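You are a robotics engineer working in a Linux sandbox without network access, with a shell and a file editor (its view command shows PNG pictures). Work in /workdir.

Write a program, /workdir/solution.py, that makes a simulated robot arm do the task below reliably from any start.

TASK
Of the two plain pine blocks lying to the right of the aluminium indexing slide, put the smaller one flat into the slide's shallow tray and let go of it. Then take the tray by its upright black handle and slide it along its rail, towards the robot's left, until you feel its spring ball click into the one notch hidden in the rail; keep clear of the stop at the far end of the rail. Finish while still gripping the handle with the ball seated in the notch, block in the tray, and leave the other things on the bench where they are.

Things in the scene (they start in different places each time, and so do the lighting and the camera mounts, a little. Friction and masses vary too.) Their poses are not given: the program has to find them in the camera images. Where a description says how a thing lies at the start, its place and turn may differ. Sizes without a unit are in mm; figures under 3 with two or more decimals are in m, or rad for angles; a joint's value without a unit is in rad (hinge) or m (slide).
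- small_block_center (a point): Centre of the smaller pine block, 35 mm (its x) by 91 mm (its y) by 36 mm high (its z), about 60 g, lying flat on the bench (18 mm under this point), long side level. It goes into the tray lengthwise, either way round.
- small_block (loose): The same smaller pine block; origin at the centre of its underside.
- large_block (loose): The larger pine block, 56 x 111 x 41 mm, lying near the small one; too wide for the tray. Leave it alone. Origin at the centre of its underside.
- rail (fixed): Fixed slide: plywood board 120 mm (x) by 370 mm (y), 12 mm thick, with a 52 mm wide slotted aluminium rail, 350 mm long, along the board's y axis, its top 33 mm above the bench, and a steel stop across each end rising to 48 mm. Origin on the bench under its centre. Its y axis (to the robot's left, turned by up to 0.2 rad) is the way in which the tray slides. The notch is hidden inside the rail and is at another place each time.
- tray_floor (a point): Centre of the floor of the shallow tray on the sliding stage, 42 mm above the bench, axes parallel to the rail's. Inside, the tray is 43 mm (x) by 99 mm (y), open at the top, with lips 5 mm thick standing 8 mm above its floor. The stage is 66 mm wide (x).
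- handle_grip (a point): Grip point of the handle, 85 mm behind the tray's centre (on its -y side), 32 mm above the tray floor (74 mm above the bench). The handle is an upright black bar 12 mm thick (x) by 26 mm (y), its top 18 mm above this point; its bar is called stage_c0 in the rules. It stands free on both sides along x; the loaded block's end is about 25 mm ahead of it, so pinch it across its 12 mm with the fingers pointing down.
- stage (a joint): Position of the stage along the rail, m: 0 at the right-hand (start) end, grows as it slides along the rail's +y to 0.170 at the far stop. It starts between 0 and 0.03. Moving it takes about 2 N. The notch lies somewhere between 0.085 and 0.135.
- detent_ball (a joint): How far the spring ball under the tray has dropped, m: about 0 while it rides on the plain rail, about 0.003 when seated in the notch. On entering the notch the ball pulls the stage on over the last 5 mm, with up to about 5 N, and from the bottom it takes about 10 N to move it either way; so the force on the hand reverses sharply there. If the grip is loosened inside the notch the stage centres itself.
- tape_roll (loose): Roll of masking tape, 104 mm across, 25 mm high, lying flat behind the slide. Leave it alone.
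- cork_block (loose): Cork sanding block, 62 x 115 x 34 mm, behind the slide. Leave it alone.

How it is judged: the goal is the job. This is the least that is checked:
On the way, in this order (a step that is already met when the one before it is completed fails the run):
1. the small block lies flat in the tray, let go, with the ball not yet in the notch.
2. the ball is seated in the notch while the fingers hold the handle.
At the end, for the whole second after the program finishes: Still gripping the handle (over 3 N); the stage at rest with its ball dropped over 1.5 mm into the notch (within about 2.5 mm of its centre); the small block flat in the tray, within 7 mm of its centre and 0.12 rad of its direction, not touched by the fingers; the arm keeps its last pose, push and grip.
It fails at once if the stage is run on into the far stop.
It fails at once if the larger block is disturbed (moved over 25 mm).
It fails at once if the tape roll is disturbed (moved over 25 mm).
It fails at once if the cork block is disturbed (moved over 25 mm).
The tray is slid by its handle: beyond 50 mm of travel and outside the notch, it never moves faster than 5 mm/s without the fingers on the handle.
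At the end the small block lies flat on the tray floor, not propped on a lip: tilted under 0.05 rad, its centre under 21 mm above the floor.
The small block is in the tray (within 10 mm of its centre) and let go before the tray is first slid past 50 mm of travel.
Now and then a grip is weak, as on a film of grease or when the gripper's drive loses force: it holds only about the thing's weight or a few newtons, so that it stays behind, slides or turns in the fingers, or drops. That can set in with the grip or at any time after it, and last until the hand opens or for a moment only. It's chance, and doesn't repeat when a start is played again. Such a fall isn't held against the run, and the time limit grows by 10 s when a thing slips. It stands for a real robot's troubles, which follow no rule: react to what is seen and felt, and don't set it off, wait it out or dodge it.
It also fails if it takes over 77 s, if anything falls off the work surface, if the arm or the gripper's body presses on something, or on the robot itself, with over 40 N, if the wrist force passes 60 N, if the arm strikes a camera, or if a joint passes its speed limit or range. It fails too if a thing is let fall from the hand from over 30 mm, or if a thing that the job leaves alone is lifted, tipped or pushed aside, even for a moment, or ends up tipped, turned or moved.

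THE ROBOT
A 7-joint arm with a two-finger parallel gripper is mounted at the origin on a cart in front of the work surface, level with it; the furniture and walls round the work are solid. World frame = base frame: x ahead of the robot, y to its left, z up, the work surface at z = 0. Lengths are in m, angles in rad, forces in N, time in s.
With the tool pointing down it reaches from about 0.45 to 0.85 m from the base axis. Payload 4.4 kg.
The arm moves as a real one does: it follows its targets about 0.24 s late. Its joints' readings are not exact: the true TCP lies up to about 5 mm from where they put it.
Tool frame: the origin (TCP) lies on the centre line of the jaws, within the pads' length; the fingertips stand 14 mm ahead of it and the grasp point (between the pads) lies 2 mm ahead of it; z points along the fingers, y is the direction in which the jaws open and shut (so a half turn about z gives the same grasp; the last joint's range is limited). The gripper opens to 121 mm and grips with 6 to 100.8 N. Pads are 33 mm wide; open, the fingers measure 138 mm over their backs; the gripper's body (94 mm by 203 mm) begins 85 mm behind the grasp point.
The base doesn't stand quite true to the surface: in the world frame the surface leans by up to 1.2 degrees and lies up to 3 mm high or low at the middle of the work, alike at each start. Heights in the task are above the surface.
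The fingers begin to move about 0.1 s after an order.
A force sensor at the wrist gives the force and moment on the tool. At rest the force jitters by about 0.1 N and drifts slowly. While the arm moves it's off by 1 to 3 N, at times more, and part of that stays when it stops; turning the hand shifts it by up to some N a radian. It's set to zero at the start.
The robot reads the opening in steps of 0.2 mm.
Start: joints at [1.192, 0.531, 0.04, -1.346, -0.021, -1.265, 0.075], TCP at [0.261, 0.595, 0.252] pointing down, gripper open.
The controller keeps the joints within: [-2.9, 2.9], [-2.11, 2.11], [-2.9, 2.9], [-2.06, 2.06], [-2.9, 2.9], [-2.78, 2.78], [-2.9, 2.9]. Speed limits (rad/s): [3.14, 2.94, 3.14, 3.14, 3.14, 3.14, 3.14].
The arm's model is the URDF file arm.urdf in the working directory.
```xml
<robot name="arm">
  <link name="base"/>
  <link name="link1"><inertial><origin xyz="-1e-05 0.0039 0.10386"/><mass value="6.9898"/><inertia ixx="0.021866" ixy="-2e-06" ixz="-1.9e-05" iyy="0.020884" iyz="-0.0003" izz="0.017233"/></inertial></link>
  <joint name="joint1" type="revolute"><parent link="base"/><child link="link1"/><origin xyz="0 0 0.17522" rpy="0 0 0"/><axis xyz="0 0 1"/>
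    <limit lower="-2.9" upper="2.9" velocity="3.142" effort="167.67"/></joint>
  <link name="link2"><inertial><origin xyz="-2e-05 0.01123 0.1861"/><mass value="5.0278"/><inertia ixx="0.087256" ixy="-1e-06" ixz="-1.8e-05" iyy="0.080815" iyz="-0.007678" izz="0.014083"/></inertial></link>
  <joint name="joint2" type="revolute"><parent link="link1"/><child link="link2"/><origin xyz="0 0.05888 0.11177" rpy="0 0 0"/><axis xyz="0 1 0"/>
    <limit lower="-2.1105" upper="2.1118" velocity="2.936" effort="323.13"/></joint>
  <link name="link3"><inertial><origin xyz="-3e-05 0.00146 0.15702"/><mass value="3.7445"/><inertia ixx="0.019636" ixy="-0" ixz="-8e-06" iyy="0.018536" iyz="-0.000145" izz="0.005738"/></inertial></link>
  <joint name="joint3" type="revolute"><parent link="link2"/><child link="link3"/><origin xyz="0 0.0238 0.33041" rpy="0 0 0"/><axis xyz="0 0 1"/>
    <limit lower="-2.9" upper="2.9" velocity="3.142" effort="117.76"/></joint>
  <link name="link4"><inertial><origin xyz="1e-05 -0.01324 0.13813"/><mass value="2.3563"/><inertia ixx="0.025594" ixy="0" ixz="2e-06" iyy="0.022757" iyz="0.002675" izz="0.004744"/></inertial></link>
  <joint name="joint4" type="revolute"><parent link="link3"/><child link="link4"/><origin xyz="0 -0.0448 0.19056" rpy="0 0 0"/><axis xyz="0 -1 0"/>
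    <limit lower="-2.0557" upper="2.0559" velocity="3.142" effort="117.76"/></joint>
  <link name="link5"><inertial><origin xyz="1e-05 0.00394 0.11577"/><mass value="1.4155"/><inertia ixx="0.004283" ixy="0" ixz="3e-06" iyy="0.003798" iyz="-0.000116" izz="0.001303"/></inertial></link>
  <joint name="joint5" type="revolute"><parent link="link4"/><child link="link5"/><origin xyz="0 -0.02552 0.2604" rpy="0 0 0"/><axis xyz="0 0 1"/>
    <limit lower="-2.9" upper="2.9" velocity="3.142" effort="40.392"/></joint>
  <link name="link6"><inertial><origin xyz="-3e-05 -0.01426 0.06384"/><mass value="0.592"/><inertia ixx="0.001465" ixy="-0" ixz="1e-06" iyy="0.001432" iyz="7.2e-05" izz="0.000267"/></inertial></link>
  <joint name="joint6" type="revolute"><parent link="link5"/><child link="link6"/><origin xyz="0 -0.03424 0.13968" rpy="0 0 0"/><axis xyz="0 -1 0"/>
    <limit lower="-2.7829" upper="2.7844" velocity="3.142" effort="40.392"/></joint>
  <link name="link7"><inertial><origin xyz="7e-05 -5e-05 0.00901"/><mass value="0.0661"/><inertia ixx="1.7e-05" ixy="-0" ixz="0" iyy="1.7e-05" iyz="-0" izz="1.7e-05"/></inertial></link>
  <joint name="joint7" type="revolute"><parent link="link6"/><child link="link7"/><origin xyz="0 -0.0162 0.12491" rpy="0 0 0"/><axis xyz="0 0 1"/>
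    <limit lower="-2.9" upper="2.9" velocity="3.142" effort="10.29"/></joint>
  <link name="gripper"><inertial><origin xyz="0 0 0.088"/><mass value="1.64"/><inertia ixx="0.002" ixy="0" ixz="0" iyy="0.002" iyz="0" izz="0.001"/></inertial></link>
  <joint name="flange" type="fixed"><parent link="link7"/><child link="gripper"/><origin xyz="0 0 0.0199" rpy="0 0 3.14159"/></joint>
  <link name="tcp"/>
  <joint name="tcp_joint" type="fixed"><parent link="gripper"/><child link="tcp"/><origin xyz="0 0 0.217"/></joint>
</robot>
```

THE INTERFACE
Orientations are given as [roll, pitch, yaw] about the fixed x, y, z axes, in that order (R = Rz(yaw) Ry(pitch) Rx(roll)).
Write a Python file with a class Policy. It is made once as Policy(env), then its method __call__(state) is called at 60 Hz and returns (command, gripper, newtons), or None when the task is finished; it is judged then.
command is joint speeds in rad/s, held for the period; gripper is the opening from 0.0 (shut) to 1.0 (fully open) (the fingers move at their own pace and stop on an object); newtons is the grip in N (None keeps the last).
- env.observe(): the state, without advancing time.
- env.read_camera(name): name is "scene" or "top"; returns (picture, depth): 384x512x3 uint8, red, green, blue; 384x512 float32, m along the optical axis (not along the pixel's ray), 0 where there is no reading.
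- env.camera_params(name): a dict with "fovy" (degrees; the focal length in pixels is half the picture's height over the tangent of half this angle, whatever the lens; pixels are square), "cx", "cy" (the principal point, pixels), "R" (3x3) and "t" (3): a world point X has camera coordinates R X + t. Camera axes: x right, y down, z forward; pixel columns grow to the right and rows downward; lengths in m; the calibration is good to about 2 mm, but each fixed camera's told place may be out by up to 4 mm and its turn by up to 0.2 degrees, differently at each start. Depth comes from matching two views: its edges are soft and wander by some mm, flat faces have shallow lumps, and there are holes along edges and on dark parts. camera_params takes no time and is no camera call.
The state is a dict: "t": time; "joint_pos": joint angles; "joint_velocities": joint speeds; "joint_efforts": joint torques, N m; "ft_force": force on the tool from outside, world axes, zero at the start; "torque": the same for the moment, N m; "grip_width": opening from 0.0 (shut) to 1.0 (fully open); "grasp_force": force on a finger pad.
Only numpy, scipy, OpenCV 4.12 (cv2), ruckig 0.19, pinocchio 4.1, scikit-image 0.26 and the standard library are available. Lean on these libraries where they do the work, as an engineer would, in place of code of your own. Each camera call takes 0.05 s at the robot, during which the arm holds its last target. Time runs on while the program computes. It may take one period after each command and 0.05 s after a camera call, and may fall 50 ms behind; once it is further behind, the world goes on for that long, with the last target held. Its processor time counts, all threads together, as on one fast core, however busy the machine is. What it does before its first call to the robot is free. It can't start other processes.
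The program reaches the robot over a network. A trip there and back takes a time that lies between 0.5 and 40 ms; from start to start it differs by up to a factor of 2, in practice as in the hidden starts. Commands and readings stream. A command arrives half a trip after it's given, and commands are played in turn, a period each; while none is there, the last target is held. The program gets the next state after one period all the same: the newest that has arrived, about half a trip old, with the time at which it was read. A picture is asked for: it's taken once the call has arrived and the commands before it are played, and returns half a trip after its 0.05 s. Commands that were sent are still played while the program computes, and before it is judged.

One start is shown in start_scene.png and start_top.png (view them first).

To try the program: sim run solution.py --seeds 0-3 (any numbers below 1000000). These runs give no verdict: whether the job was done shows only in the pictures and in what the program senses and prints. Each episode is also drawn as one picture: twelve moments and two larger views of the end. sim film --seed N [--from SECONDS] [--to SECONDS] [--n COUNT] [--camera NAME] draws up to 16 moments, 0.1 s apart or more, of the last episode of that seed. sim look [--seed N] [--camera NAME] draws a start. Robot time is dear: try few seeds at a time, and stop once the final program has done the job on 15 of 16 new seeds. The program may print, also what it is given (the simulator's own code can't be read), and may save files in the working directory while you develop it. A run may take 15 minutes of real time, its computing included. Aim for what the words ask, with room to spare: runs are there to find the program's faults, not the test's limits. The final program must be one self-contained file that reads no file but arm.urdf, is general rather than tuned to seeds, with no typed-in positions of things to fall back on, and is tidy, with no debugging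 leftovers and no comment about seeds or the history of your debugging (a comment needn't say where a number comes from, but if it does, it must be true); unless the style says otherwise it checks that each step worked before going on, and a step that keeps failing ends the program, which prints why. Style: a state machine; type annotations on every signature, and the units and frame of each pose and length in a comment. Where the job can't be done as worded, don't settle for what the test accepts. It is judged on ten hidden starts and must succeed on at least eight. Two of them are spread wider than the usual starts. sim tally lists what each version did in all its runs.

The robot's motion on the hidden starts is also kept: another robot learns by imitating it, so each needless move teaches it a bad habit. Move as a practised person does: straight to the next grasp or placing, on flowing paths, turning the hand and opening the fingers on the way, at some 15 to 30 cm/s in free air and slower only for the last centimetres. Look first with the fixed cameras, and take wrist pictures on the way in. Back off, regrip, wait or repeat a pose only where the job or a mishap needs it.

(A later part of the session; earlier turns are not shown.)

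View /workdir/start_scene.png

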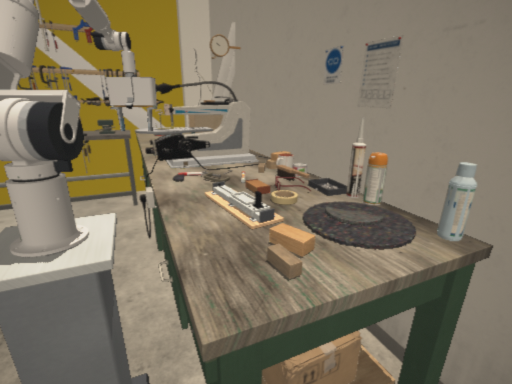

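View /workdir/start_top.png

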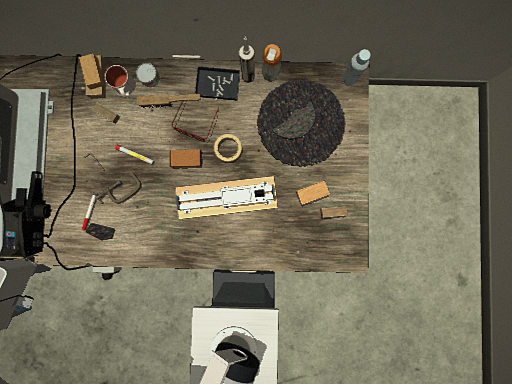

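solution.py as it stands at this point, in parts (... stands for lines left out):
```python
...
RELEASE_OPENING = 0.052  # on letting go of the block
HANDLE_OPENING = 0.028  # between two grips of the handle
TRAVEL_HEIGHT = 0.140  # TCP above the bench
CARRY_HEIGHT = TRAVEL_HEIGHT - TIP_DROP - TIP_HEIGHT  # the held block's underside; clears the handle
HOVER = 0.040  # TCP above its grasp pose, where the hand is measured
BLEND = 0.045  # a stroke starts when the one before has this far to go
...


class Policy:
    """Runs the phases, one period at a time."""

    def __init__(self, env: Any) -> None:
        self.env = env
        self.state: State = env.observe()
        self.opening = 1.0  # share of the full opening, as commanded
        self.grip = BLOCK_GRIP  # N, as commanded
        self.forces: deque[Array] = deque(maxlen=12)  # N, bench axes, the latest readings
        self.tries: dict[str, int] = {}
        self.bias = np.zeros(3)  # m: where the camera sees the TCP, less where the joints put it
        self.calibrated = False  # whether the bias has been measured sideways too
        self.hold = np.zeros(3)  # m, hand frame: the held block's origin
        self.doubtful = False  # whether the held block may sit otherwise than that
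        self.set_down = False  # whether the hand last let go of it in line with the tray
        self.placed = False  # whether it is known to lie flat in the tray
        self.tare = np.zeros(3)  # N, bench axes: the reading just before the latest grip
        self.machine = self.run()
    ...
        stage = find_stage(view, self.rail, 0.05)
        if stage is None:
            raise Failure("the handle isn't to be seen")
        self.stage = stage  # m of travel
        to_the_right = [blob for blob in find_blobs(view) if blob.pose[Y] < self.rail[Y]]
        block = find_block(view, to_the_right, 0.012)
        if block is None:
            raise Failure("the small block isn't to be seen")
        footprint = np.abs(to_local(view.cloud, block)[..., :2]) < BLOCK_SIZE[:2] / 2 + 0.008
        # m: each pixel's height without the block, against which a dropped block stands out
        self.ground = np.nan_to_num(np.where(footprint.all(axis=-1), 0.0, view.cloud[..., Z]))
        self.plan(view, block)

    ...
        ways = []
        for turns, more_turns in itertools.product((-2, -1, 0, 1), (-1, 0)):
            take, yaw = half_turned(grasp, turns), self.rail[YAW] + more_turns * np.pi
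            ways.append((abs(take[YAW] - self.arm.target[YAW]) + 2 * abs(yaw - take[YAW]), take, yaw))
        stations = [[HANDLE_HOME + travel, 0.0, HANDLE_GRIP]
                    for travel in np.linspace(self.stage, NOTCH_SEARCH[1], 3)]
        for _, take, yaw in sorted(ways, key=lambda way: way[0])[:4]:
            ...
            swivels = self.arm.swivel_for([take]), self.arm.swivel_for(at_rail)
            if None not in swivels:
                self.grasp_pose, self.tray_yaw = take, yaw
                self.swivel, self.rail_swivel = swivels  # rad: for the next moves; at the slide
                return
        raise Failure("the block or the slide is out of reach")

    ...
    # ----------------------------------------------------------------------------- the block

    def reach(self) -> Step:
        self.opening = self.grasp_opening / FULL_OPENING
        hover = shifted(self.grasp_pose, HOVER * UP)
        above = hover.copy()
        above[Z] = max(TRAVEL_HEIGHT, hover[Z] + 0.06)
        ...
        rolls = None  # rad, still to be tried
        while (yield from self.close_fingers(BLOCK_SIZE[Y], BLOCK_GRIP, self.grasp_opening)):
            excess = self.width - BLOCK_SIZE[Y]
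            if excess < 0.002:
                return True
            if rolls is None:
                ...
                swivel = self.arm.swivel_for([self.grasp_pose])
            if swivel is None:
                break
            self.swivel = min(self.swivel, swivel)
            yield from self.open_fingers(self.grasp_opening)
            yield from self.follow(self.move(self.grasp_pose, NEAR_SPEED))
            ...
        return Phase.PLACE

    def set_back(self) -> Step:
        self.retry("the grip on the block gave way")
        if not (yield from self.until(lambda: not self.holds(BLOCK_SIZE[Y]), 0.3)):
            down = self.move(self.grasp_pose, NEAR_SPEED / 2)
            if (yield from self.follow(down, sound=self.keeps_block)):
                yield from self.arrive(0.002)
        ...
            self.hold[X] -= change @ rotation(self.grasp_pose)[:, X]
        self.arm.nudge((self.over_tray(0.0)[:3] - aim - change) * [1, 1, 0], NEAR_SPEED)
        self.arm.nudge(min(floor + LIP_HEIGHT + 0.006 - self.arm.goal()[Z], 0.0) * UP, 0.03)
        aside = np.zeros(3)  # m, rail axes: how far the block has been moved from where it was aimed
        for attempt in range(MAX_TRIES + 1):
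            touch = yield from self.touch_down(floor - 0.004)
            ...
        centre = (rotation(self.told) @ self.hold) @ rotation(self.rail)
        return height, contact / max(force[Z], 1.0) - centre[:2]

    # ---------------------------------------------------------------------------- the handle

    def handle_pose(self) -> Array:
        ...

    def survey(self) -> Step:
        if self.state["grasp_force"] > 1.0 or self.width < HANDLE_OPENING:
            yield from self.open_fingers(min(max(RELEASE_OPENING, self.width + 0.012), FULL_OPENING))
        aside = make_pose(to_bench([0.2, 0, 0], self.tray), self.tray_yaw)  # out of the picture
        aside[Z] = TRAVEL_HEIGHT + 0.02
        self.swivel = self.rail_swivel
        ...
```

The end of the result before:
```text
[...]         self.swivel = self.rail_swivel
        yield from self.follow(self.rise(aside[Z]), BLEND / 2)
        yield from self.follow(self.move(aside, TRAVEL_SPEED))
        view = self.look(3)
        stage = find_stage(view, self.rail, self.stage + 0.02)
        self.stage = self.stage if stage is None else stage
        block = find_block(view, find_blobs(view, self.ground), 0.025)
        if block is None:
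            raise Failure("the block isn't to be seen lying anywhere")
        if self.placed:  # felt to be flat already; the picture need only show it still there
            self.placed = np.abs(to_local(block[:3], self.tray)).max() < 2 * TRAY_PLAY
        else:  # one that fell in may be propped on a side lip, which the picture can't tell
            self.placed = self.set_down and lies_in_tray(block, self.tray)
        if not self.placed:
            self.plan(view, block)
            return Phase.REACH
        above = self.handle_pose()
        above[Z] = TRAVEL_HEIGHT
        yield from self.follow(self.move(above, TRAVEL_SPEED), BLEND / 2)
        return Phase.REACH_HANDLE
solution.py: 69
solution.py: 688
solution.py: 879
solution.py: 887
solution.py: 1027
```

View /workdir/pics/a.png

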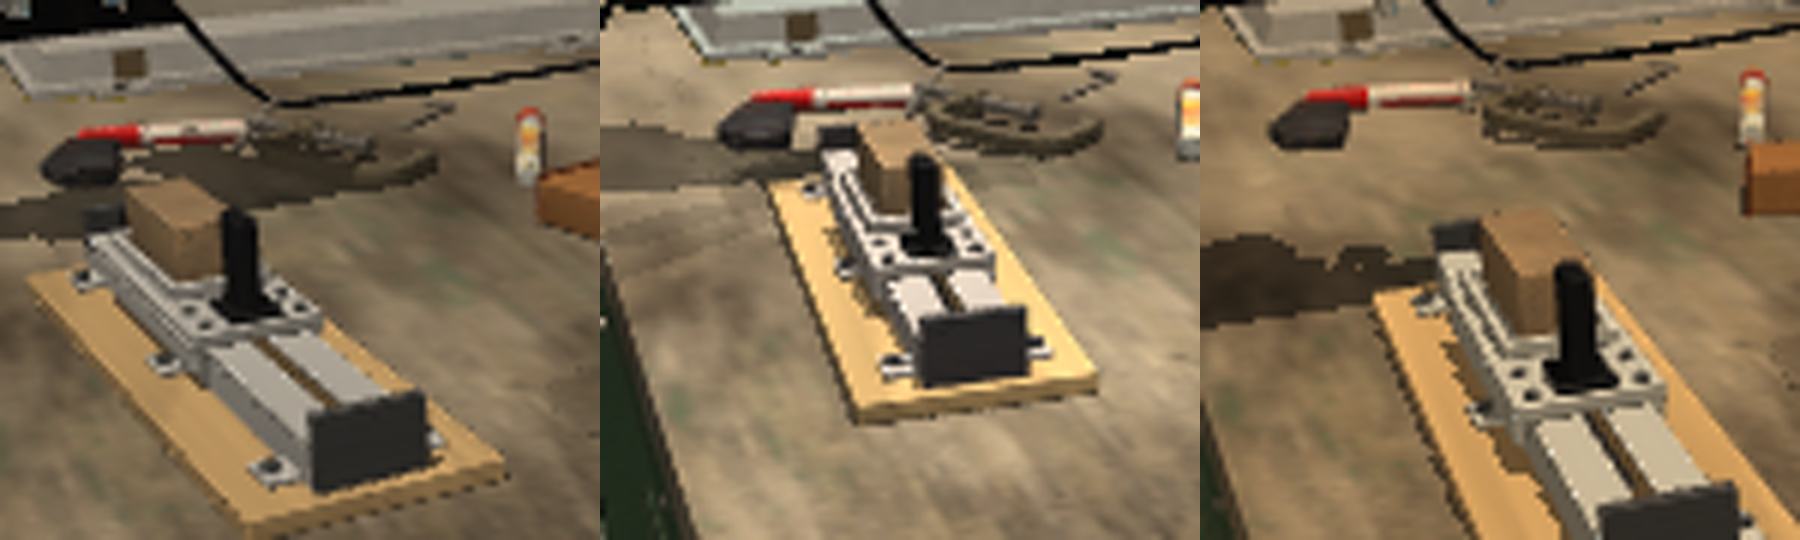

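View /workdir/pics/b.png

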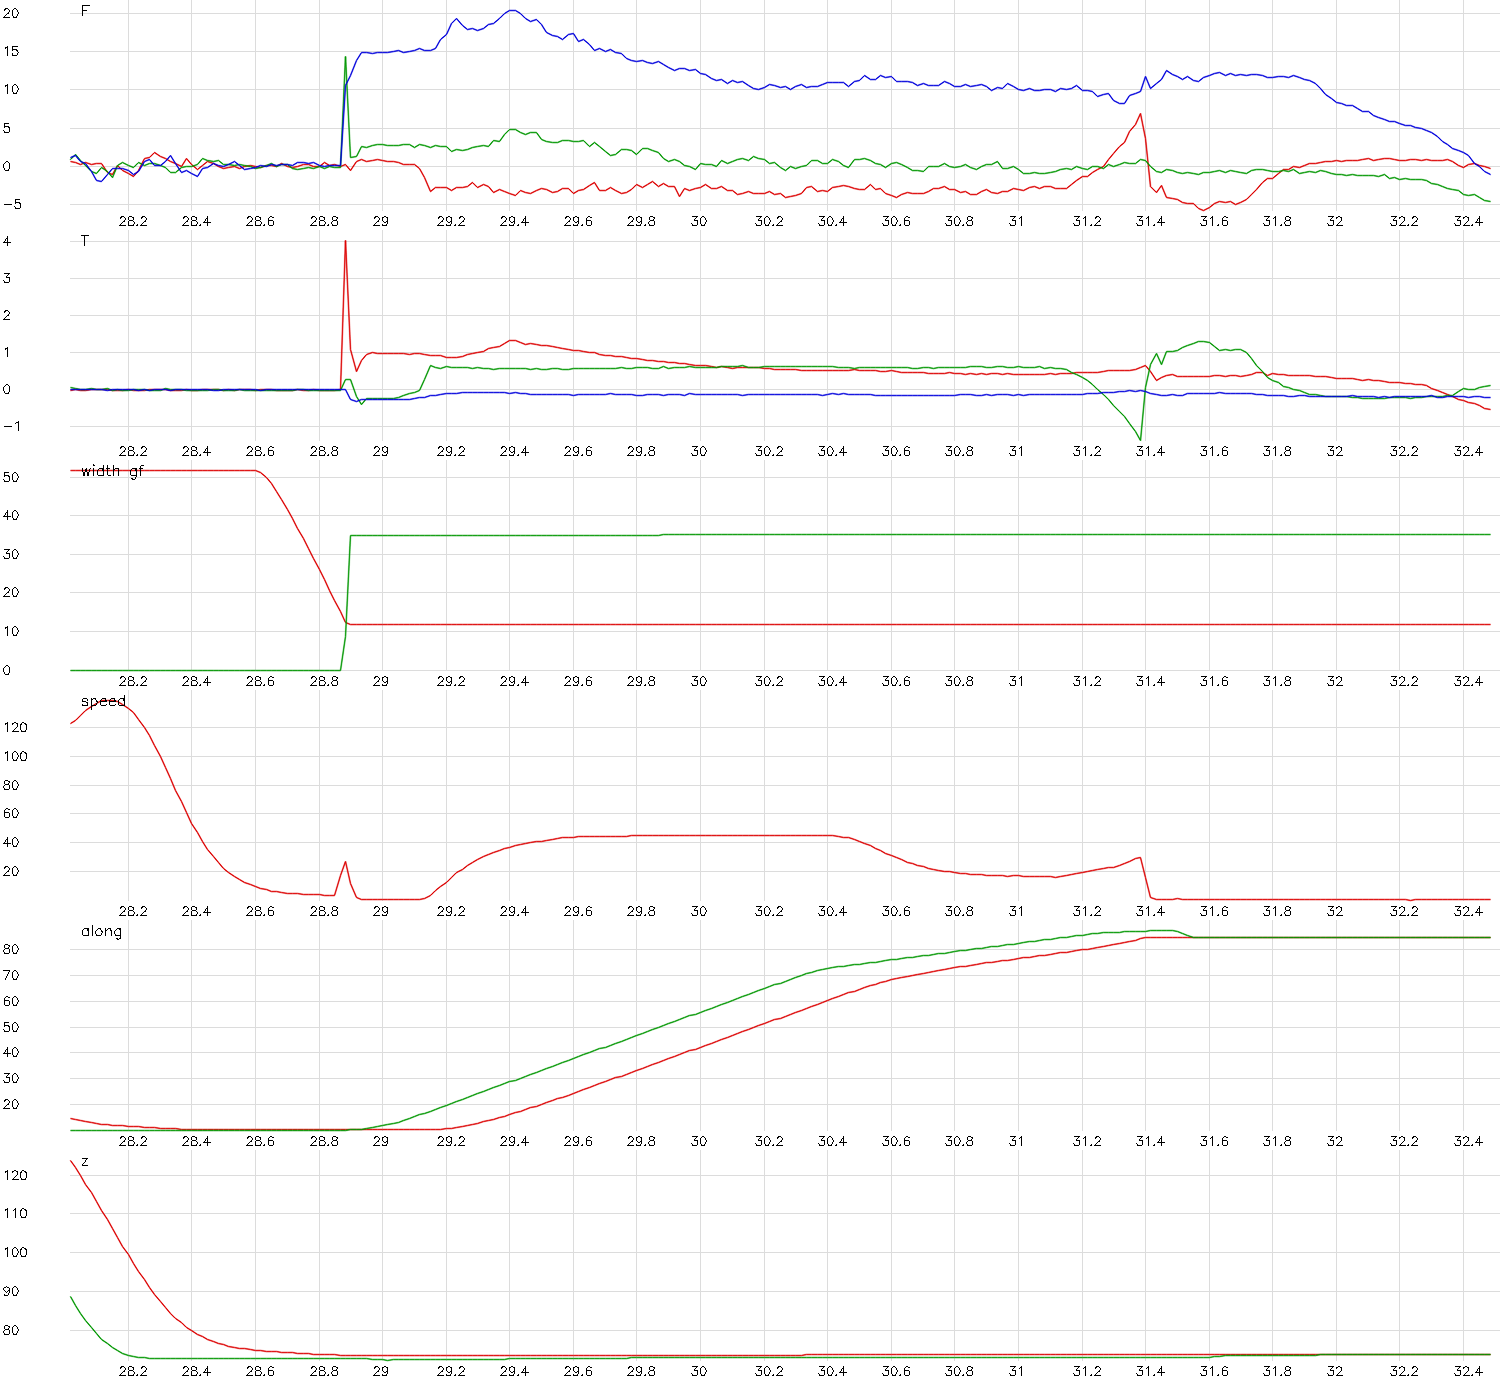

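```bash
cd /workdir; cat > ed.py <<'E'
s=open('solution.py').read()
def rep(a,b):
    global s
    assert s.count(a)==1,(s.count(a),a); s=s.replace(a,b)
def between(a,b,new):
    global s
    i=s.index(a); j=s.index(b,i) if b else len(s); s=s[:i]+new+s[j:]
rep("# the held block's underside; clears the handle","# held block's underside; clears the handle")
rep('''    """Runs the phases, one period at a time."""
''','''    """Runs the phases, one period at a time."""

    # Set by first_look() and plan().
    arm: Arm
    rail: Array  # the slide's pose
    stage: float  # m of travel
    ground: Array  # m: each pixel's height without the block; a dropped block stands out from it
    block: Array  # the block's pose when last seen
    grasp_pose: Array  # the hand's pose for taking it
    grasp_opening: float  # m
    tray_yaw: float  # rad: the hand's yaw at the tray and the handle
    grasp_swivel: float  # rad, at the block
    rail_swivel: float  # rad, at the slide
    swivel: float  # rad, for the next move
''')
rep("self.stage = stage  # m of travel","self.stage = stage")
rep("        # m: each pixel's height without the block, against which a dropped block stands out\n","")
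rep('''            ways.append((abs(take[YAW] - self.arm.target[YAW]) + 2 * abs(yaw - take[YAW]), take, yaw))
''','''            turning = abs(take[YAW] - self.arm.target[YAW]) + 2 * abs(yaw - take[YAW])
            ways.append((turning, take, yaw))
''')
rep('''                self.swivel, self.rail_swivel = swivels  # rad: for the next moves; at the slide
''','''                self.grasp_swivel, self.rail_swivel = swivels
''')
rep('''        self.opening = self.grasp_opening / FULL_OPENING
        hover''','''        self.opening, self.swivel = self.grasp_opening / FULL_OPENING, self.grasp_swivel
        hover''')
rep("self.swivel = min(self.swivel, swivel)","self.swivel = self.grasp_swivel = min(self.swivel, swivel)")
rep('''        self.retry("the grip on the block gave way")
''','''        self.retry("the grip on the block gave way")
        self.swivel = self.grasp_swivel
''')
rep("if excess < 0.002:","if excess < 0.0015:")
between("        aside = np.zeros(3)  # m, rail axes","    # ---------------------------------------------------------------------------- the handle",'''        self.placed = yield from self.feel_in(floor)
        yield from self.open_fingers(RELEASE_OPENING)
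        self.set_down = True
        if self.placed:
            return Phase.REACH_HANDLE
        self.retry("the block wasn't felt to seat in the tray")
        return Phase.SURVEY

    def feel_in(self, floor: float) -> Check:
        """Lower the block, stepping off any lip it meets; returns whether it met the floor.

        `floor` (m) is the told TCP's height when it does.
        """
        lip = floor + LIP_HEIGHT  # m, likewise
        aside = np.zeros(3)  # m, rail axes: the block's offset from where it was aimed
        for steps_left in range(MAX_TRIES, -1, -1):
            touch = yield from self.touch_down(floor - LIP_HEIGHT / 2)
            if touch is None or self.doubtful:
                break
            height, contact = touch
            if height < min(lip, floor + LIP_HEIGHT) - LIP_HEIGHT / 2:
                return True
            bearing = np.abs(contact) > 0.6 * BLOCK_SIZE[:2] / 2  # on an end, on a side
            if height > lip + LIP_HEIGHT / 2 or not bearing.any() or not steps_left:
                break
            print(f"{self.state['t']:.1f} s: the block met a lip; stepping aside.")
            away = np.r_[-0.8 * TRAY_PLAY * np.sign(contact) * bearing, 0.0]
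            step = away if steps_left > 1 else -aside  # in the end, back to the aim
            lip, aside = height, aside + step
            yield from self.follow(self.arm.nudge(0.003 * UP, NEAR_SPEED), 0.001)
            yield from self.follow(self.arm.nudge(rotation(self.rail) @ step, NEAR_SPEED))
        return False

    def touch_down(self, lowest: float) -> Generator[None, None, tuple[float, Array] | None]:
        """Lower the block until it bears on something, but not below a told TCP height (m).

        Returns the told height of the touch, and where the block bore (m along and across the
        rail, from the block's centre); or None if nothing was felt or the block was lost.
        """
        recent = deque([self.wrench()] * 16, maxlen=16)
        while self.arm.target[Z] > lowest - 0.002 and self.keeps_block():
            self.arm.drift = -TOUCH_SPEED * UP
            yield from self.tick()
            recent.append(self.wrench())
            free = np.median(recent, axis=0)
            if min(recent[-1][Z], recent[-2][Z]) - free[Z] < TOUCH_FORCE:
                continue
            height = self.told[Z]
            yield from self.draw_back(UP, height)
            force, moment = np.split(self.wrench() - free, 2)
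            if force[Z] > TOUCH_FORCE / 2:  # it lasts, so it wasn't the sensor's noise
                lever = PLATE_SIZE[Z] - self.hold[Z]  # m from the sensor to the block's underside
                contact = np.array([-moment[Y] - lever * force[X], moment[X] - lever * force[Y]])
                centre = (rotation(self.told) @ self.hold) @ rotation(self.rail)
                return height, contact / force[Z] - centre[:2]
        yield from self.draw_back(UP, self.told[Z])
        return None

''')
rep('''            yield from self.open_fingers(min(max(RELEASE_OPENING, self.width + 0.012), FULL_OPENING))
''','''            wider = np.clip(self.width + 0.012, RELEASE_OPENING, FULL_OPENING)
            yield from self.open_fingers(wider)
''')
open('solution.py','w').write(s)
E
python3 ed.py; wc solution.py; awk 'length>100{print FILENAME": "FNR}' solution.py; grep -n "def " solution.py | awk '{print $3}' | cut -d'(' -f1 | sort | uniq -d; sed -n '1,/^class Phase/p' solution.py | head -420
```

```bash
cd /workdir; sim run solution.py --seeds 100-107
```

```text
 1076  6487 52979 solution.py
Array)
Array,
View)
View,
__init__
move
"""Put the small pine block in the slide's tray, then slide the tray into its hidden notch.

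Units are m, rad, N and s throughout.

Frames
  world  the robot's base frame.
  bench  the world frame, tilted and raised so that z = 0 is the work surface as the top camera
         sees it. Everything is in this frame unless a comment says otherwise.
  A pose is [x, y, z, roll, pitch, yaw] in the bench frame. The frame that it places has z up and
  x "along": along the rail (the way it slides), along the block's long side, or along the hand's
  pads. Its y is "across", which for the hand is the way the jaws move. The hand's origin is the
  TCP; that of the slide, the tray and the block is the centre of its underside or floor.

The tray leaves only 4 mm of play, less than the errors of the camera mount and the joints. So the
top camera also measures the hand itself, just before the block is taken and before it is put down.
"""
from __future__ import annotations

import itertools
from collections import deque
from collections.abc import Callable, Generator
from dataclasses import dataclass
from enum import Enum, auto
from typing import Any

import cv2
import numpy as np
import pinocchio as pin
import ruckig
from scipy import ndimage

Array = np.ndarray
State = dict[str, Any]

PERIOD = 1 / 60  # s
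PICTURE_AGE = 0.05  # s from a picture to the newest state when the camera call returns
UP = np.array([0.0, 0.0, 1.0])
X, Y, Z, ROLL, PITCH, YAW, SWIVEL = range(7)  # a pose's entries; an arm target adds joint 3's angle

# The things, m, each in its own frame (along, across, up).
BLOCK_SIZE = np.array([0.091, 0.035, 0.036])
BOARD_SIZE = np.array([0.370, 0.120, 0.012])
RAIL_OUTLINE = np.array([0.355, 0.069])  # rail and stage together, as the depth picture shows them
TRAY_FLOOR = 0.042  # above the bench
LIP_HEIGHT = 0.008  # above the tray's floor
TRAY_PLAY = 0.004  # between the block and each lip
HANDLE_TO_TRAY = 0.085  # along the rail
HANDLE_HOME = -0.145  # along the rail from its centre, with the stage at 0
HANDLE_GRIP = 0.074  # above the bench
HANDLE_THICKNESS = 0.012
FOOT_SIZE = np.array([0.036, 0.025, 0.047])  # the handle's black foot; its top above the bench
SCREW_PLACE = np.array([0.013, 0.024])  # the four screws round the handle, from its axis
NOTCH_SEARCH = (0.074, 0.148)  # stage travel that is felt through; the far stop is at 0.170
DEPTH_SAG = 0.002  # the depth picture's soft edges show the block's narrow top this much too low

# The hand, m, in its own frame.
FULL_OPENING = 0.121
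TIP_DROP = 0.014  # fingertips below the TCP
PAD_WIDTH = 0.033
FINGER_THICKNESS = 0.0085
PLATE_SIZE = np.array([0.060, 0.202, 0.217])  # top face of the gripper's body; above the TCP

# Heights and clearances, m.
TIP_HEIGHT = 0.017  # fingertips above the underside of the gripped block
JAW_PLAY = 0.012  # between each open finger and the block
RELEASE_OPENING = 0.052  # on letting go of the block
HANDLE_OPENING = 0.028  # between two grips of the handle
TRAVEL_HEIGHT = 0.140  # TCP above the bench
CARRY_HEIGHT = TRAVEL_HEIGHT - TIP_DROP - TIP_HEIGHT  # held block's underside; clears the handle
HOVER = 0.040  # TCP above its grasp pose, where the hand is measured
BLEND = 0.045  # a stroke starts when the one before has this far to go
INNER_RADIUS = 0.47  # from the base axis; paths bow outwards to stay beyond it
ELBOW_LIMITS = (2.0, 2.035)  # rad, joint 4: as a rule, and at a pinch
WRIST_LIMIT = 2.7  # rad, joint 7

# Speeds, m/s.
TRAVEL_SPEED = 0.28
NEAR_SPEED = 0.08
TOUCH_SPEED = 0.008
SLIDE_SPEED = 0.045
SEARCH_SPEED = 0.016
CREEP_SPEED = 0.005

# Forces, N.
BLOCK_GRIP = 13.0  # light, so that the block slips in the fingers before it is pressed hard
HANDLE_GRIP_FORCE = 35.0
TOUCH_FORCE = 2.2
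HANDLE_PRESS = 10.0  # downwards on the handle while sliding, so that a slipping grip shows at once
NOTCH_PULL = 2.5  # drop in the drag as the ball runs into the notch
NOTCH_WALL = 3.0  # rise in the drag as the ball meets the notch's far side; half that after a pull

MAX_TRIES = 4


class Failure(Exception):
    """The job can't go on; the message says why."""


# ------------------------------------------------------------------------------------ geometry


def make_pose(position: Array, yaw: float, pitch: float = 0.0) -> Array:
    """Pose from a bench-frame position (m) and angles (rad)."""
    return np.r_[position, 0.0, pitch, yaw]


def rotation(pose: Array) -> Array:
    """The axes of a pose's frame, as columns in the bench frame."""
    return pin.rpy.rpyToMatrix(*map(float, pose[ROLL:YAW + 1]))


def to_bench(points: Array, pose: Array) -> Array:
    """Points (m) from a pose's frame to the bench frame."""
    return np.asarray(points) @ rotation(pose).T + pose[:3]


def to_local(points: Array, pose: Array) -> Array:
    """Points (m) from the bench frame to a pose's frame."""
    return (points - pose[:3]) @ rotation(pose)


def shifted(pose: Array, offset: Array | list[float]) -> Array:
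    """The pose moved by an offset (m) given in its own frame."""
    return np.r_[to_bench(offset, pose), pose[3:]]


def half_turned(pose: Array, count: int) -> Array:
    """The same place for a symmetric thing, after a number of half turns about its z axis."""
    return make_pose(pose[:3], pose[YAW] + count * np.pi, pose[PITCH] * (-1) ** (count % 2))


def outline(size: Array, cuts_along: Array, cuts_across: Array) -> Array:
    """Pieces (n, 2, 3) of the rim of a box's top face, anticlockwise, m in the box's frame.

    Each row of the cuts is the stretch (from, to) that a piece covers on the sides that run
    along, or across; it is used on both opposite sides.
    """
    x, y, z = size[0] / 2, size[1] / 2, size[2]
    half = [[(a, -y, z), (b, -y, z)] for a, b in cuts_along]
    half += [[(x, a, z), (x, b, z)] for a, b in cuts_across]
    return np.concatenate([half, np.array(half) * [-1, -1, 1]])


def cuts(start: float, stop: float, count: int, mirrored: bool = False) -> Array:
    """A stretch (m) in equal pieces, and, if asked, also its mirror image about zero."""
    ends = np.linspace(start, stop, count + 1)
    pieces = np.c_[ends[:-1], ends[1:]]
    return np.r_[pieces, -pieces[:, ::-1]] if mirrored else pieces


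# ---------------------------------------------------------------------------------- perception


class View:
    """A picture from the top camera (the mean of some frames), with its geometry."""

    def __init__(self, env: Any, frames: int) -> None:
        pictures, depths = zip(*(env.read_camera("top") for _ in range(frames)))
        self.picture = np.mean(pictures, axis=0, dtype=np.float32)
        readings = np.count_nonzero(depths, axis=0)
        depth = np.sum(depths, axis=0) / np.where(readings, readings, np.nan)
        params = env.camera_params("top")
        rows, columns = np.indices(depth.shape)
        self.focal = len(depth) / 2 / np.tan(np.radians(params["fovy"]) / 2)  # pixels
        self.centre = np.array([params["cx"], params["cy"]])  # pixels
        self.camera = pin.SE3(np.array(params["R"]), np.array(params["t"]))  # points to camera
        rays = np.dstack([(columns - self.centre[0]) / self.focal,
                          (rows - self.centre[1]) / self.focal, np.ones(depth.shape)])
        # m, one point a pixel, NaN where unknown; in the world frame until rebase() is called
        self.cloud = (rays * depth[..., None] - self.camera.translation) @ self.camera.rotation

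    def rebase(self, bench: pin.SE3) -> None:
        """Change from the world frame to the bench frame, given the bench's place in the world."""
        self.camera = self.camera * bench
        self.cloud = (self.cloud - bench.translation) @ bench.rotation

    def project(self, points: Array) -> Array:
        """Pixels (column, row) of points (m)."""
        seen = points @ self.camera.rotation.T + self.camera.translation
        return seen[..., :2] / seen[..., 2:] * self.focal + self.centre

    def shade(self, pixels: Array, tint: tuple[float, float, float]) -> Array:
        """The picture at some pixels, as a weighted sum of red, green and blue."""
        return sample(self.picture, pixels) @ np.array(tint)

    def height(self, points: Array) -> Array:
        """The height (m) of what is seen in the direction of each point."""
        return sample(self.cloud[..., Z], self.project(points))[..., 0]


def sample(image: Array, pixels: Array) -> Array:
    """Bilinear samples (..., channels) of an image at pixels (..., 2)."""
    spots = pixels.reshape(-1, pixels.shape[-2], 2).astype(np.float32)
    values = cv2.remap(image.astype(np.float32, copy=False), spots, None, cv2.INTER_LINEAR,
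                       borderMode=cv2.BORDER_REPLICATE)
    return values.reshape(*pixels.shape[:-1], -1)


def fit_outline(view: View, pieces: Array, pose: Array, tint: tuple[float, float, float],
                free: list[int], reach: float) -> Array:
    """Move a pose so that its outline lies on the colour edges, which are truer than depth's.

    The inside of the outline is taken to have more of the tint than the outside. `free` lists
    which of X, Y (in the pose's own frame) and YAW may change, by up to `reach` (m at the rim).
    """
    rim = np.abs(pieces[..., :2]).max()
    shares = np.linspace(0.05, 0.95, 8)[:, None]
    points = pieces[:, :1] * (1 - shares) + pieces[:, 1:] * shares
    inward = np.cross(UP, pieces[:, 1] - pieces[:, 0])[:, None]
    offsets = np.arange(-7, 7.01, 0.25)  # pixels, inwards across each piece
    grid = np.array(list(itertools.product(np.linspace(-1, 1, 13), repeat=len(free))))

    def moved(start: Array, amounts: Array) -> Array:
        change = np.zeros(6)
        change[free] = amounts
        return shifted(start, change[:3]) + np.r_[np.zeros(YAW), change[YAW] / rim]

    for span in (reach, reach / 4):
        pixels = view.project(to_bench(points, pose))
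        normals = view.project(to_bench(points + inward, pose)) - pixels
        lengths = np.linalg.norm(normals, axis=-1, keepdims=True)
        normals /= lengths
        profiles = view.shade(pixels[:, :, None] + offsets[:, None] * normals[:, :, None], tint)
        steps = ndimage.gaussian_filter1d(profiles.mean(axis=1), 2.0, axis=1, order=1)
        votes = np.sign(steps) * (np.sqrt(np.abs(steps) + 0.5) - np.sqrt(0.5)) * lengths[:, 0]
        gains = np.array([  # pixels that each piece moves inwards, per m of each free entry
            ((view.project(to_bench(points, moved(pose, unit * 1e-4))) - pixels) * normals)
            .sum(axis=-1).mean(axis=1) / 1e-4 for unit in np.eye(len(free))])
        best = np.zeros(len(free))
        for scale in (span, span / 5):
            trials = best + scale * grid
            scores = sum(np.interp(move, offsets, vote)
                         for move, vote in zip((trials @ gains).T, votes))
            best = trials[np.argmax(scores)]
        pose = moved(pose, best)
    return pose


def within_reach(cloud: Array) -> Array:
    """Which points (m) lie in the part of the bench that the arm works in."""
    return (cloud[..., X] > 0.25) & (cloud[..., X] < 0.85) & (np.abs(cloud[..., Y]) < 0.6)


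def find_bench(view: View) -> pin.SE3:
    """The bench frame's place in the world, from a view that is still in the world frame."""
    points = view.cloud[within_reach(view.cloud) & (np.abs(view.cloud[..., Z]) < 0.03)][::3]
    design = np.c_[points[:, :2], np.ones(len(points))]
    keep = np.ones(len(points), bool)
    for tolerance in (0.010, 0.006, 0.005, 0.004, 0.004, 0.004):
        plane = np.linalg.lstsq(design[keep], points[keep, Z], rcond=None)[0]
        keep = np.abs(design @ plane - points[:, Z]) < tolerance
    return pin.SE3(pin.rpy.rpyToMatrix(plane[1], -plane[0], 0.0), plane[2] * UP)


@dataclass
class Blob:
    """A patch of the depth picture that stands out from what is under it."""

    pose: Array  # at the centre of its top, level; yaw in [0, pi)
    size: Array  # m: length, width, and the height by which it stands out


def find_blobs(view: View, ground: Array | float = 0.0) -> list[Blob]:
    """Low things that stand out from the ground (m, a height for each pixel, or one for all)."""
    rise = view.cloud[..., Z] - ground
    low = within_reach(view.cloud) & (view.cloud[..., Z] < 0.13)
    blobs = []
    for level in (0.020, 0.028):  # m; the higher level parts things that nearly touch
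        labels, _ = ndimage.label(low & (rise > level))
        for label, window in enumerate(ndimage.find_objects(labels), start=1):
            mask = labels[window] == label
            if mask.sum() < 60:
                continue
            points = view.cloud[window][mask]
            axis = np.linalg.eigh(np.cov(points[:, :2].T))[1][:, 1]
            pose = make_pose(points.mean(axis=0), np.arctan2(axis[1], axis[0]) % np.pi)
            least, most = np.percentile(to_local(points, pose)[:, :2], [1, 99], axis=0)
            size = np.r_[most - least, np.percentile(rise[window][mask], 65)]
            blobs.append(Blob(shifted(pose, np.r_[(least + most) / 2, 0.0]), size))
    return blobs


def find_slide(view: View) -> Array:
    """The slide's pose: the rail is found by its size, then its board by its edges."""
    rails = [blob for blob in find_blobs(view) if np.abs(blob.size[:2] - RAIL_OUTLINE).max() < 0.04]
    if not rails:
        raise Failure("the slide isn't to be seen")
    rail = min(rails, key=lambda blob: np.abs(blob.size[:2] - RAIL_OUTLINE).sum())
    pieces = outline(BOARD_SIZE, cuts(-0.18, 0.18, 6), cuts(0.032, 0.057, 1, mirrored=True))
    guess = make_pose(np.r_[rail.pose[:2], 0.0], rail.pose[YAW])
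    return fit_outline(view, pieces, guess, (0.5, 0.5, -0.35), [X, Y, YAW], 0.010)


def find_stage(view: View, slide: Array, furthest: float) -> float | None:
    """The stage's travel (m), up to `furthest`, if the handle's black foot is to be seen."""
    dark = (-1 / 3, -1 / 3, -1 / 3)
    travels = np.arange(-0.005, furthest + 0.005, 0.001)
    along, across = np.meshgrid(np.linspace(-0.015, 0.015, 9), [-0.009, -0.006, 0.006, 0.009])
    patch = np.c_[along.ravel(), across.ravel(), np.full(along.size, FOOT_SIZE[Z])]
    patches = patch + np.outer(HANDLE_HOME + travels, [1, 0, 0])[:, None]
    darkness = view.shade(view.project(to_bench(patches, slide)), dark).mean(axis=1)
    guess = shifted(slide, [HANDLE_HOME + travels[np.argmax(darkness)], 0, 0])
    heights = view.height(to_bench(patch * [1, 0.3, 1], guess))  # the bar may leave holes
    if (heights < TRAY_FLOOR + 0.012).all() or (heights > TRAVEL_HEIGHT).any():
        return None
    screw = outline(np.array([0.006, 0.006, TRAY_FLOOR]), [], cuts(-0.002, 0.002, 1))
    pieces = [outline(FOOT_SIZE, [], cuts(0.004, 0.011, 1, mirrored=True))]
    pieces += [screw + np.r_[SCREW_PLACE * signs, 0.0]
               for signs in itertools.product((-1, 1), repeat=2)]
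    handle = fit_outline(view, np.concatenate(pieces), guess, dark, [X], 0.004)
    return float(to_local(handle[:3], slide)[X] - HANDLE_HOME)


def find_block(view: View, blobs: list[Blob], tolerance: float) -> Array | None:
    """The small block's pose, if a blob's size is within the tolerance (m) of its own."""
    blobs = [blob for blob in blobs if np.abs(blob.size - BLOCK_SIZE).max() < tolerance]
    if not blobs:
        return None
    top = min(blobs, key=lambda blob: np.abs(blob.size - BLOCK_SIZE).sum()).pose  # of its top face
    pieces = outline(BLOCK_SIZE * [1, 1, 0], cuts(-0.040, 0.040, 2), cuts(-0.014, 0.014, 2))
    along, across = np.meshgrid(np.linspace(-0.030, 0.030, 17), np.linspace(-0.005, 0.005, 3))
    spine = np.c_[along.ravel(), across.ravel(), np.zeros(along.size)]  # clear of the soft edges
    for reach in (0.006, 0.002):
        top = fit_outline(view, pieces, top, (1.0, 0.0, -0.9), [X, Y, YAW], reach)
        heights = view.height(to_bench(spine, top))
        known = np.isfinite(heights)
        if known.sum() < 15:
            return None
        slope, height = np.polyfit(spine[known, X], heights[known] + DEPTH_SAG, 1)
        if height < BLOCK_SIZE[Z] + 0.006 and abs(slope) < 0.15:  # flat on the bench
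            slope, height = 0.0, BLOCK_SIZE[Z]
        elif abs(slope) < 0.08:  # no more than the depth picture's lumps
            slope = 0.0
        top[Z], top[PITCH] = height, -np.arcsin(np.clip(slope, -0.7, 0.7))
    return shifted(top, -BLOCK_SIZE[Z] * UP)


def find_hand(view: View, hand: Array) -> tuple[Array, bool]:
    """The TCP's position (m) from the top face of the gripper's body, given the hand's rough pose.

    The arm may hide much of that face. Also returns whether enough of its rim showed to correct
    the position sideways, and not just in height.
    """
    along, across = np.meshgrid(np.linspace(-0.022, 0.022, 12), cuts(0.045, 0.096, 14, True)[:, 0])
    face = to_bench(np.c_[along.ravel(), across.ravel(), np.full(along.size, PLATE_SIZE[Z])], hand)
    misses = view.height(face) - face[:, Z]
    misses = misses[np.abs(misses) < 0.028]
    if len(misses) < 15:
        return hand[:3], False
    rough = hand = shifted(hand, np.median(misses) * UP)
    pieces = outline(PLATE_SIZE, cuts(-0.022, 0.022, 4), cuts(0.045, 0.093, 4, mirrored=True))
    inward = np.cross(UP, pieces[:, 1] - pieces[:, 0])
    inward /= np.linalg.norm(inward, axis=1, keepdims=True)
    insets = np.array([0.016, 0.008, 0.0, -0.005])[:, None]  # m in from the rim
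    probes = pieces.mean(axis=1)[:, None] + insets * inward[:, None]
    for reach in (0.014, 0.003):
        spots = to_bench(probes, hand)
        above = view.height(spots) - spots[..., Z]
        clear = (np.abs(above[:, :2]) < 0.015).any(axis=1) & ~(above[:, 1:] > 0.02).any(axis=1)
        if (np.abs(inward[clear, :2]).sum(axis=0) < 1.5).any():
            return rough[:3], False
        hand = fit_outline(view, pieces[clear], hand, (-0.5, 0.0, 1.0), [X, Y], reach)
    return hand[:3], True


def lies_in_tray(block: Array, tray: Array) -> bool:
    """Whether a block that was set down in line with the tray lies on its floor, not on a lip."""
    offset = to_local(to_bench(BLOCK_SIZE[Z] * UP, block), tray)  # m, of the block's top
    return bool(np.abs(offset[:2]).max() < TRAY_PLAY and offset[Z] < BLOCK_SIZE[Z] + 0.003)


def plan_grasp(view: View, block: Array) -> tuple[Array, float]:
    """The hand's pose and opening (m) for the block: at its middle, if the fingers have room."""
    near = np.abs(view.cloud[..., :2] - block[:2]).max(axis=-1) < 0.1
    solid = cv2.medianBlur(np.nan_to_num(view.cloud[..., Z]).astype(np.float32), 3)
    points = to_local(np.c_[view.cloud[near][:, :2], solid[near]], block)
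    beside = np.abs(points[:, Y]) - BLOCK_SIZE[Y] / 2  # m from the block's side
    options = []
    for tips, along in itertools.product((TIP_HEIGHT, TIP_HEIGHT + 0.008),
                                         (0.0, 0.012, -0.012, 0.024, -0.024)):
        blocking = ((np.abs(points[:, X] - along) < PAD_WIDTH / 2 + 0.005)
                    & (points[:, Z] > tips + 0.002) & (beside > 0.007))
        gaps = [beside[blocking & (points[:, Y] * side > 0)].min(initial=1.0) for side in (1, -1)]
        plays = np.minimum((np.array(gaps) - FINGER_THICKNESS) / 2, JAW_PLAY)
        options.append((min(plays.min(), 0.005), tips, along, plays))
    room, tips, along, plays = max(options, key=lambda option: option[0])
    if room < 0.001:
        raise Failure("there is no room for the fingers beside the block")
    grasp = shifted(block, [along, (plays[0] - plays[1]) / 2, tips + TIP_DROP])
    return grasp, float(BLOCK_SIZE[Y] + plays.sum())


# -------------------------------------------------------------------------------------- motion


class Stroke:
    """A smooth change of the arm's target. Strokes add up, so overlapping ones round a corner."""

    def __init__(self, change: Array, speed: float, bow: Array | float = 0.0) -> None:
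        """`bow` (m) is how far the middle of the path lies off the straight line."""
        self.change = change
        self.bow = np.r_[np.zeros(3) + bow, np.zeros(4)]
        path = np.hypot(np.linalg.norm(change[:3]), 3 * np.linalg.norm(self.bow))
        self.length = max(path, np.abs(change[3:]).max() / 4, 1e-5)  # m; 1 rad counts as 0.25 m
        limits = ruckig.InputParameter(1)
        limits.current_position, limits.target_position = [0.0], [self.length]
        limits.max_velocity, limits.max_acceleration, limits.max_jerk = [speed], [0.7], [5.0]
        self.profile = ruckig.Trajectory(1)
        ruckig.Ruckig(1).calculate(limits, self.profile)
        self.time = 0.0
        self.share = 0.0

    @property
    def done(self) -> bool:
        return self.time >= self.profile.duration

    @property
    def to_go(self) -> float:
        """m of path."""
        return 0.0 if self.done else (1 - self.share) * self.length
```

```text
seed 100: ran (18.96 s, 0.07 s of it while the program computed)
  peaks (forces smoothed over 0.04 s; joint_speed as a share of its limit): {'wrist_N': 13.07, 'joint_speed': 0.27}
  printed:
    Done: the block is in the tray and the ball is in the notch at 0.118 m.
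seed 101: ran (20.59 s, 0.07 s of it while the program computed)
  peaks (forces smoothed over 0.04 s; joint_speed as a share of its limit): {'wrist_N': 15.34, 'joint_speed': 0.23}
  printed:
    Done: the block is in the tray and the ball is in the notch at 0.125 m.
seed 102: ran (17.84 s, 0.07 s of it while the program computed)
  peaks (forces smoothed over 0.04 s; joint_speed as a share of its limit): {'wrist_N': 14.44, 'joint_speed': 0.22}
  printed:
    Done: the block is in the tray and the ball is in the notch at 0.107 m.
seed 103: ran (17.86 s, 0.07 s of it while the program computed)
  peaks (forces smoothed over 0.04 s; joint_speed as a share of its limit): {'wrist_N': 15.62, 'joint_speed': 0.19}
  printed:
    Done: the block is in the tray and the ball is in the notch at 0.090 m.
seed 104: ran (21.33 s, 0.07 s of it while the program computed)
  peaks (forces smoothed over 0.04 s; joint_speed as a share of its limit): {'wrist_N': 19.35, 'joint_speed': 0.29}
  printed:
    9.6 s: the block wasn't felt to seat in the tray; recovering.
    Done: the block is in the tray and the ball is in the notch at 0.123 m.
seed 105: ran (18.08 s, 0.06 s of it while the program computed)
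  peaks (forces smoothed over 0.04 s; joint_speed as a share of its limit): {'wrist_N': 12.45, 'joint_speed': 0.38}
  printed:
    Done: the block is in the tray and the ball is in the notch at 0.095 m.
seed 106: ran (17.3 s, 0.07 s of it while the program computed)
  peaks (forces smoothed over 0.04 s; joint_speed as a share of its limit): {'wrist_N': 15.52, 'joint_speed': 0.45}
  printed:
    Done: the block is in the tray and the ball is in the notch at 0.093 m.
seed 107: ran (16.75 s, 0.07 s of it while the program computed)
  peaks (forces smoothed over 0.04 s; joint_speed as a share of its limit): {'wrist_N': 20.73, 'joint_speed': 0.29}
  printed:
    Done: the block is in the tray and the ball is in the notch at 0.087 m.
seed 100 drawn, picture: /workdir/pics/film_51_100.png
seed 101 drawn, picture: /workdir/pics/film_51_101.png
seed 102 drawn, picture: /workdir/pics/film_51_102.png
seed 103 drawn, picture: /workdir/pics/film_51_103.png
seed 104 drawn, picture: /workdir/pics/film_51_104.png
seed 105 drawn, picture: /workdir/pics/film_51_105.png
seed 106 drawn, picture: /workdir/pics/film_51_106.png
seed 107 drawn, picture: /workdir/pics/film_51_107.png
8 run
```

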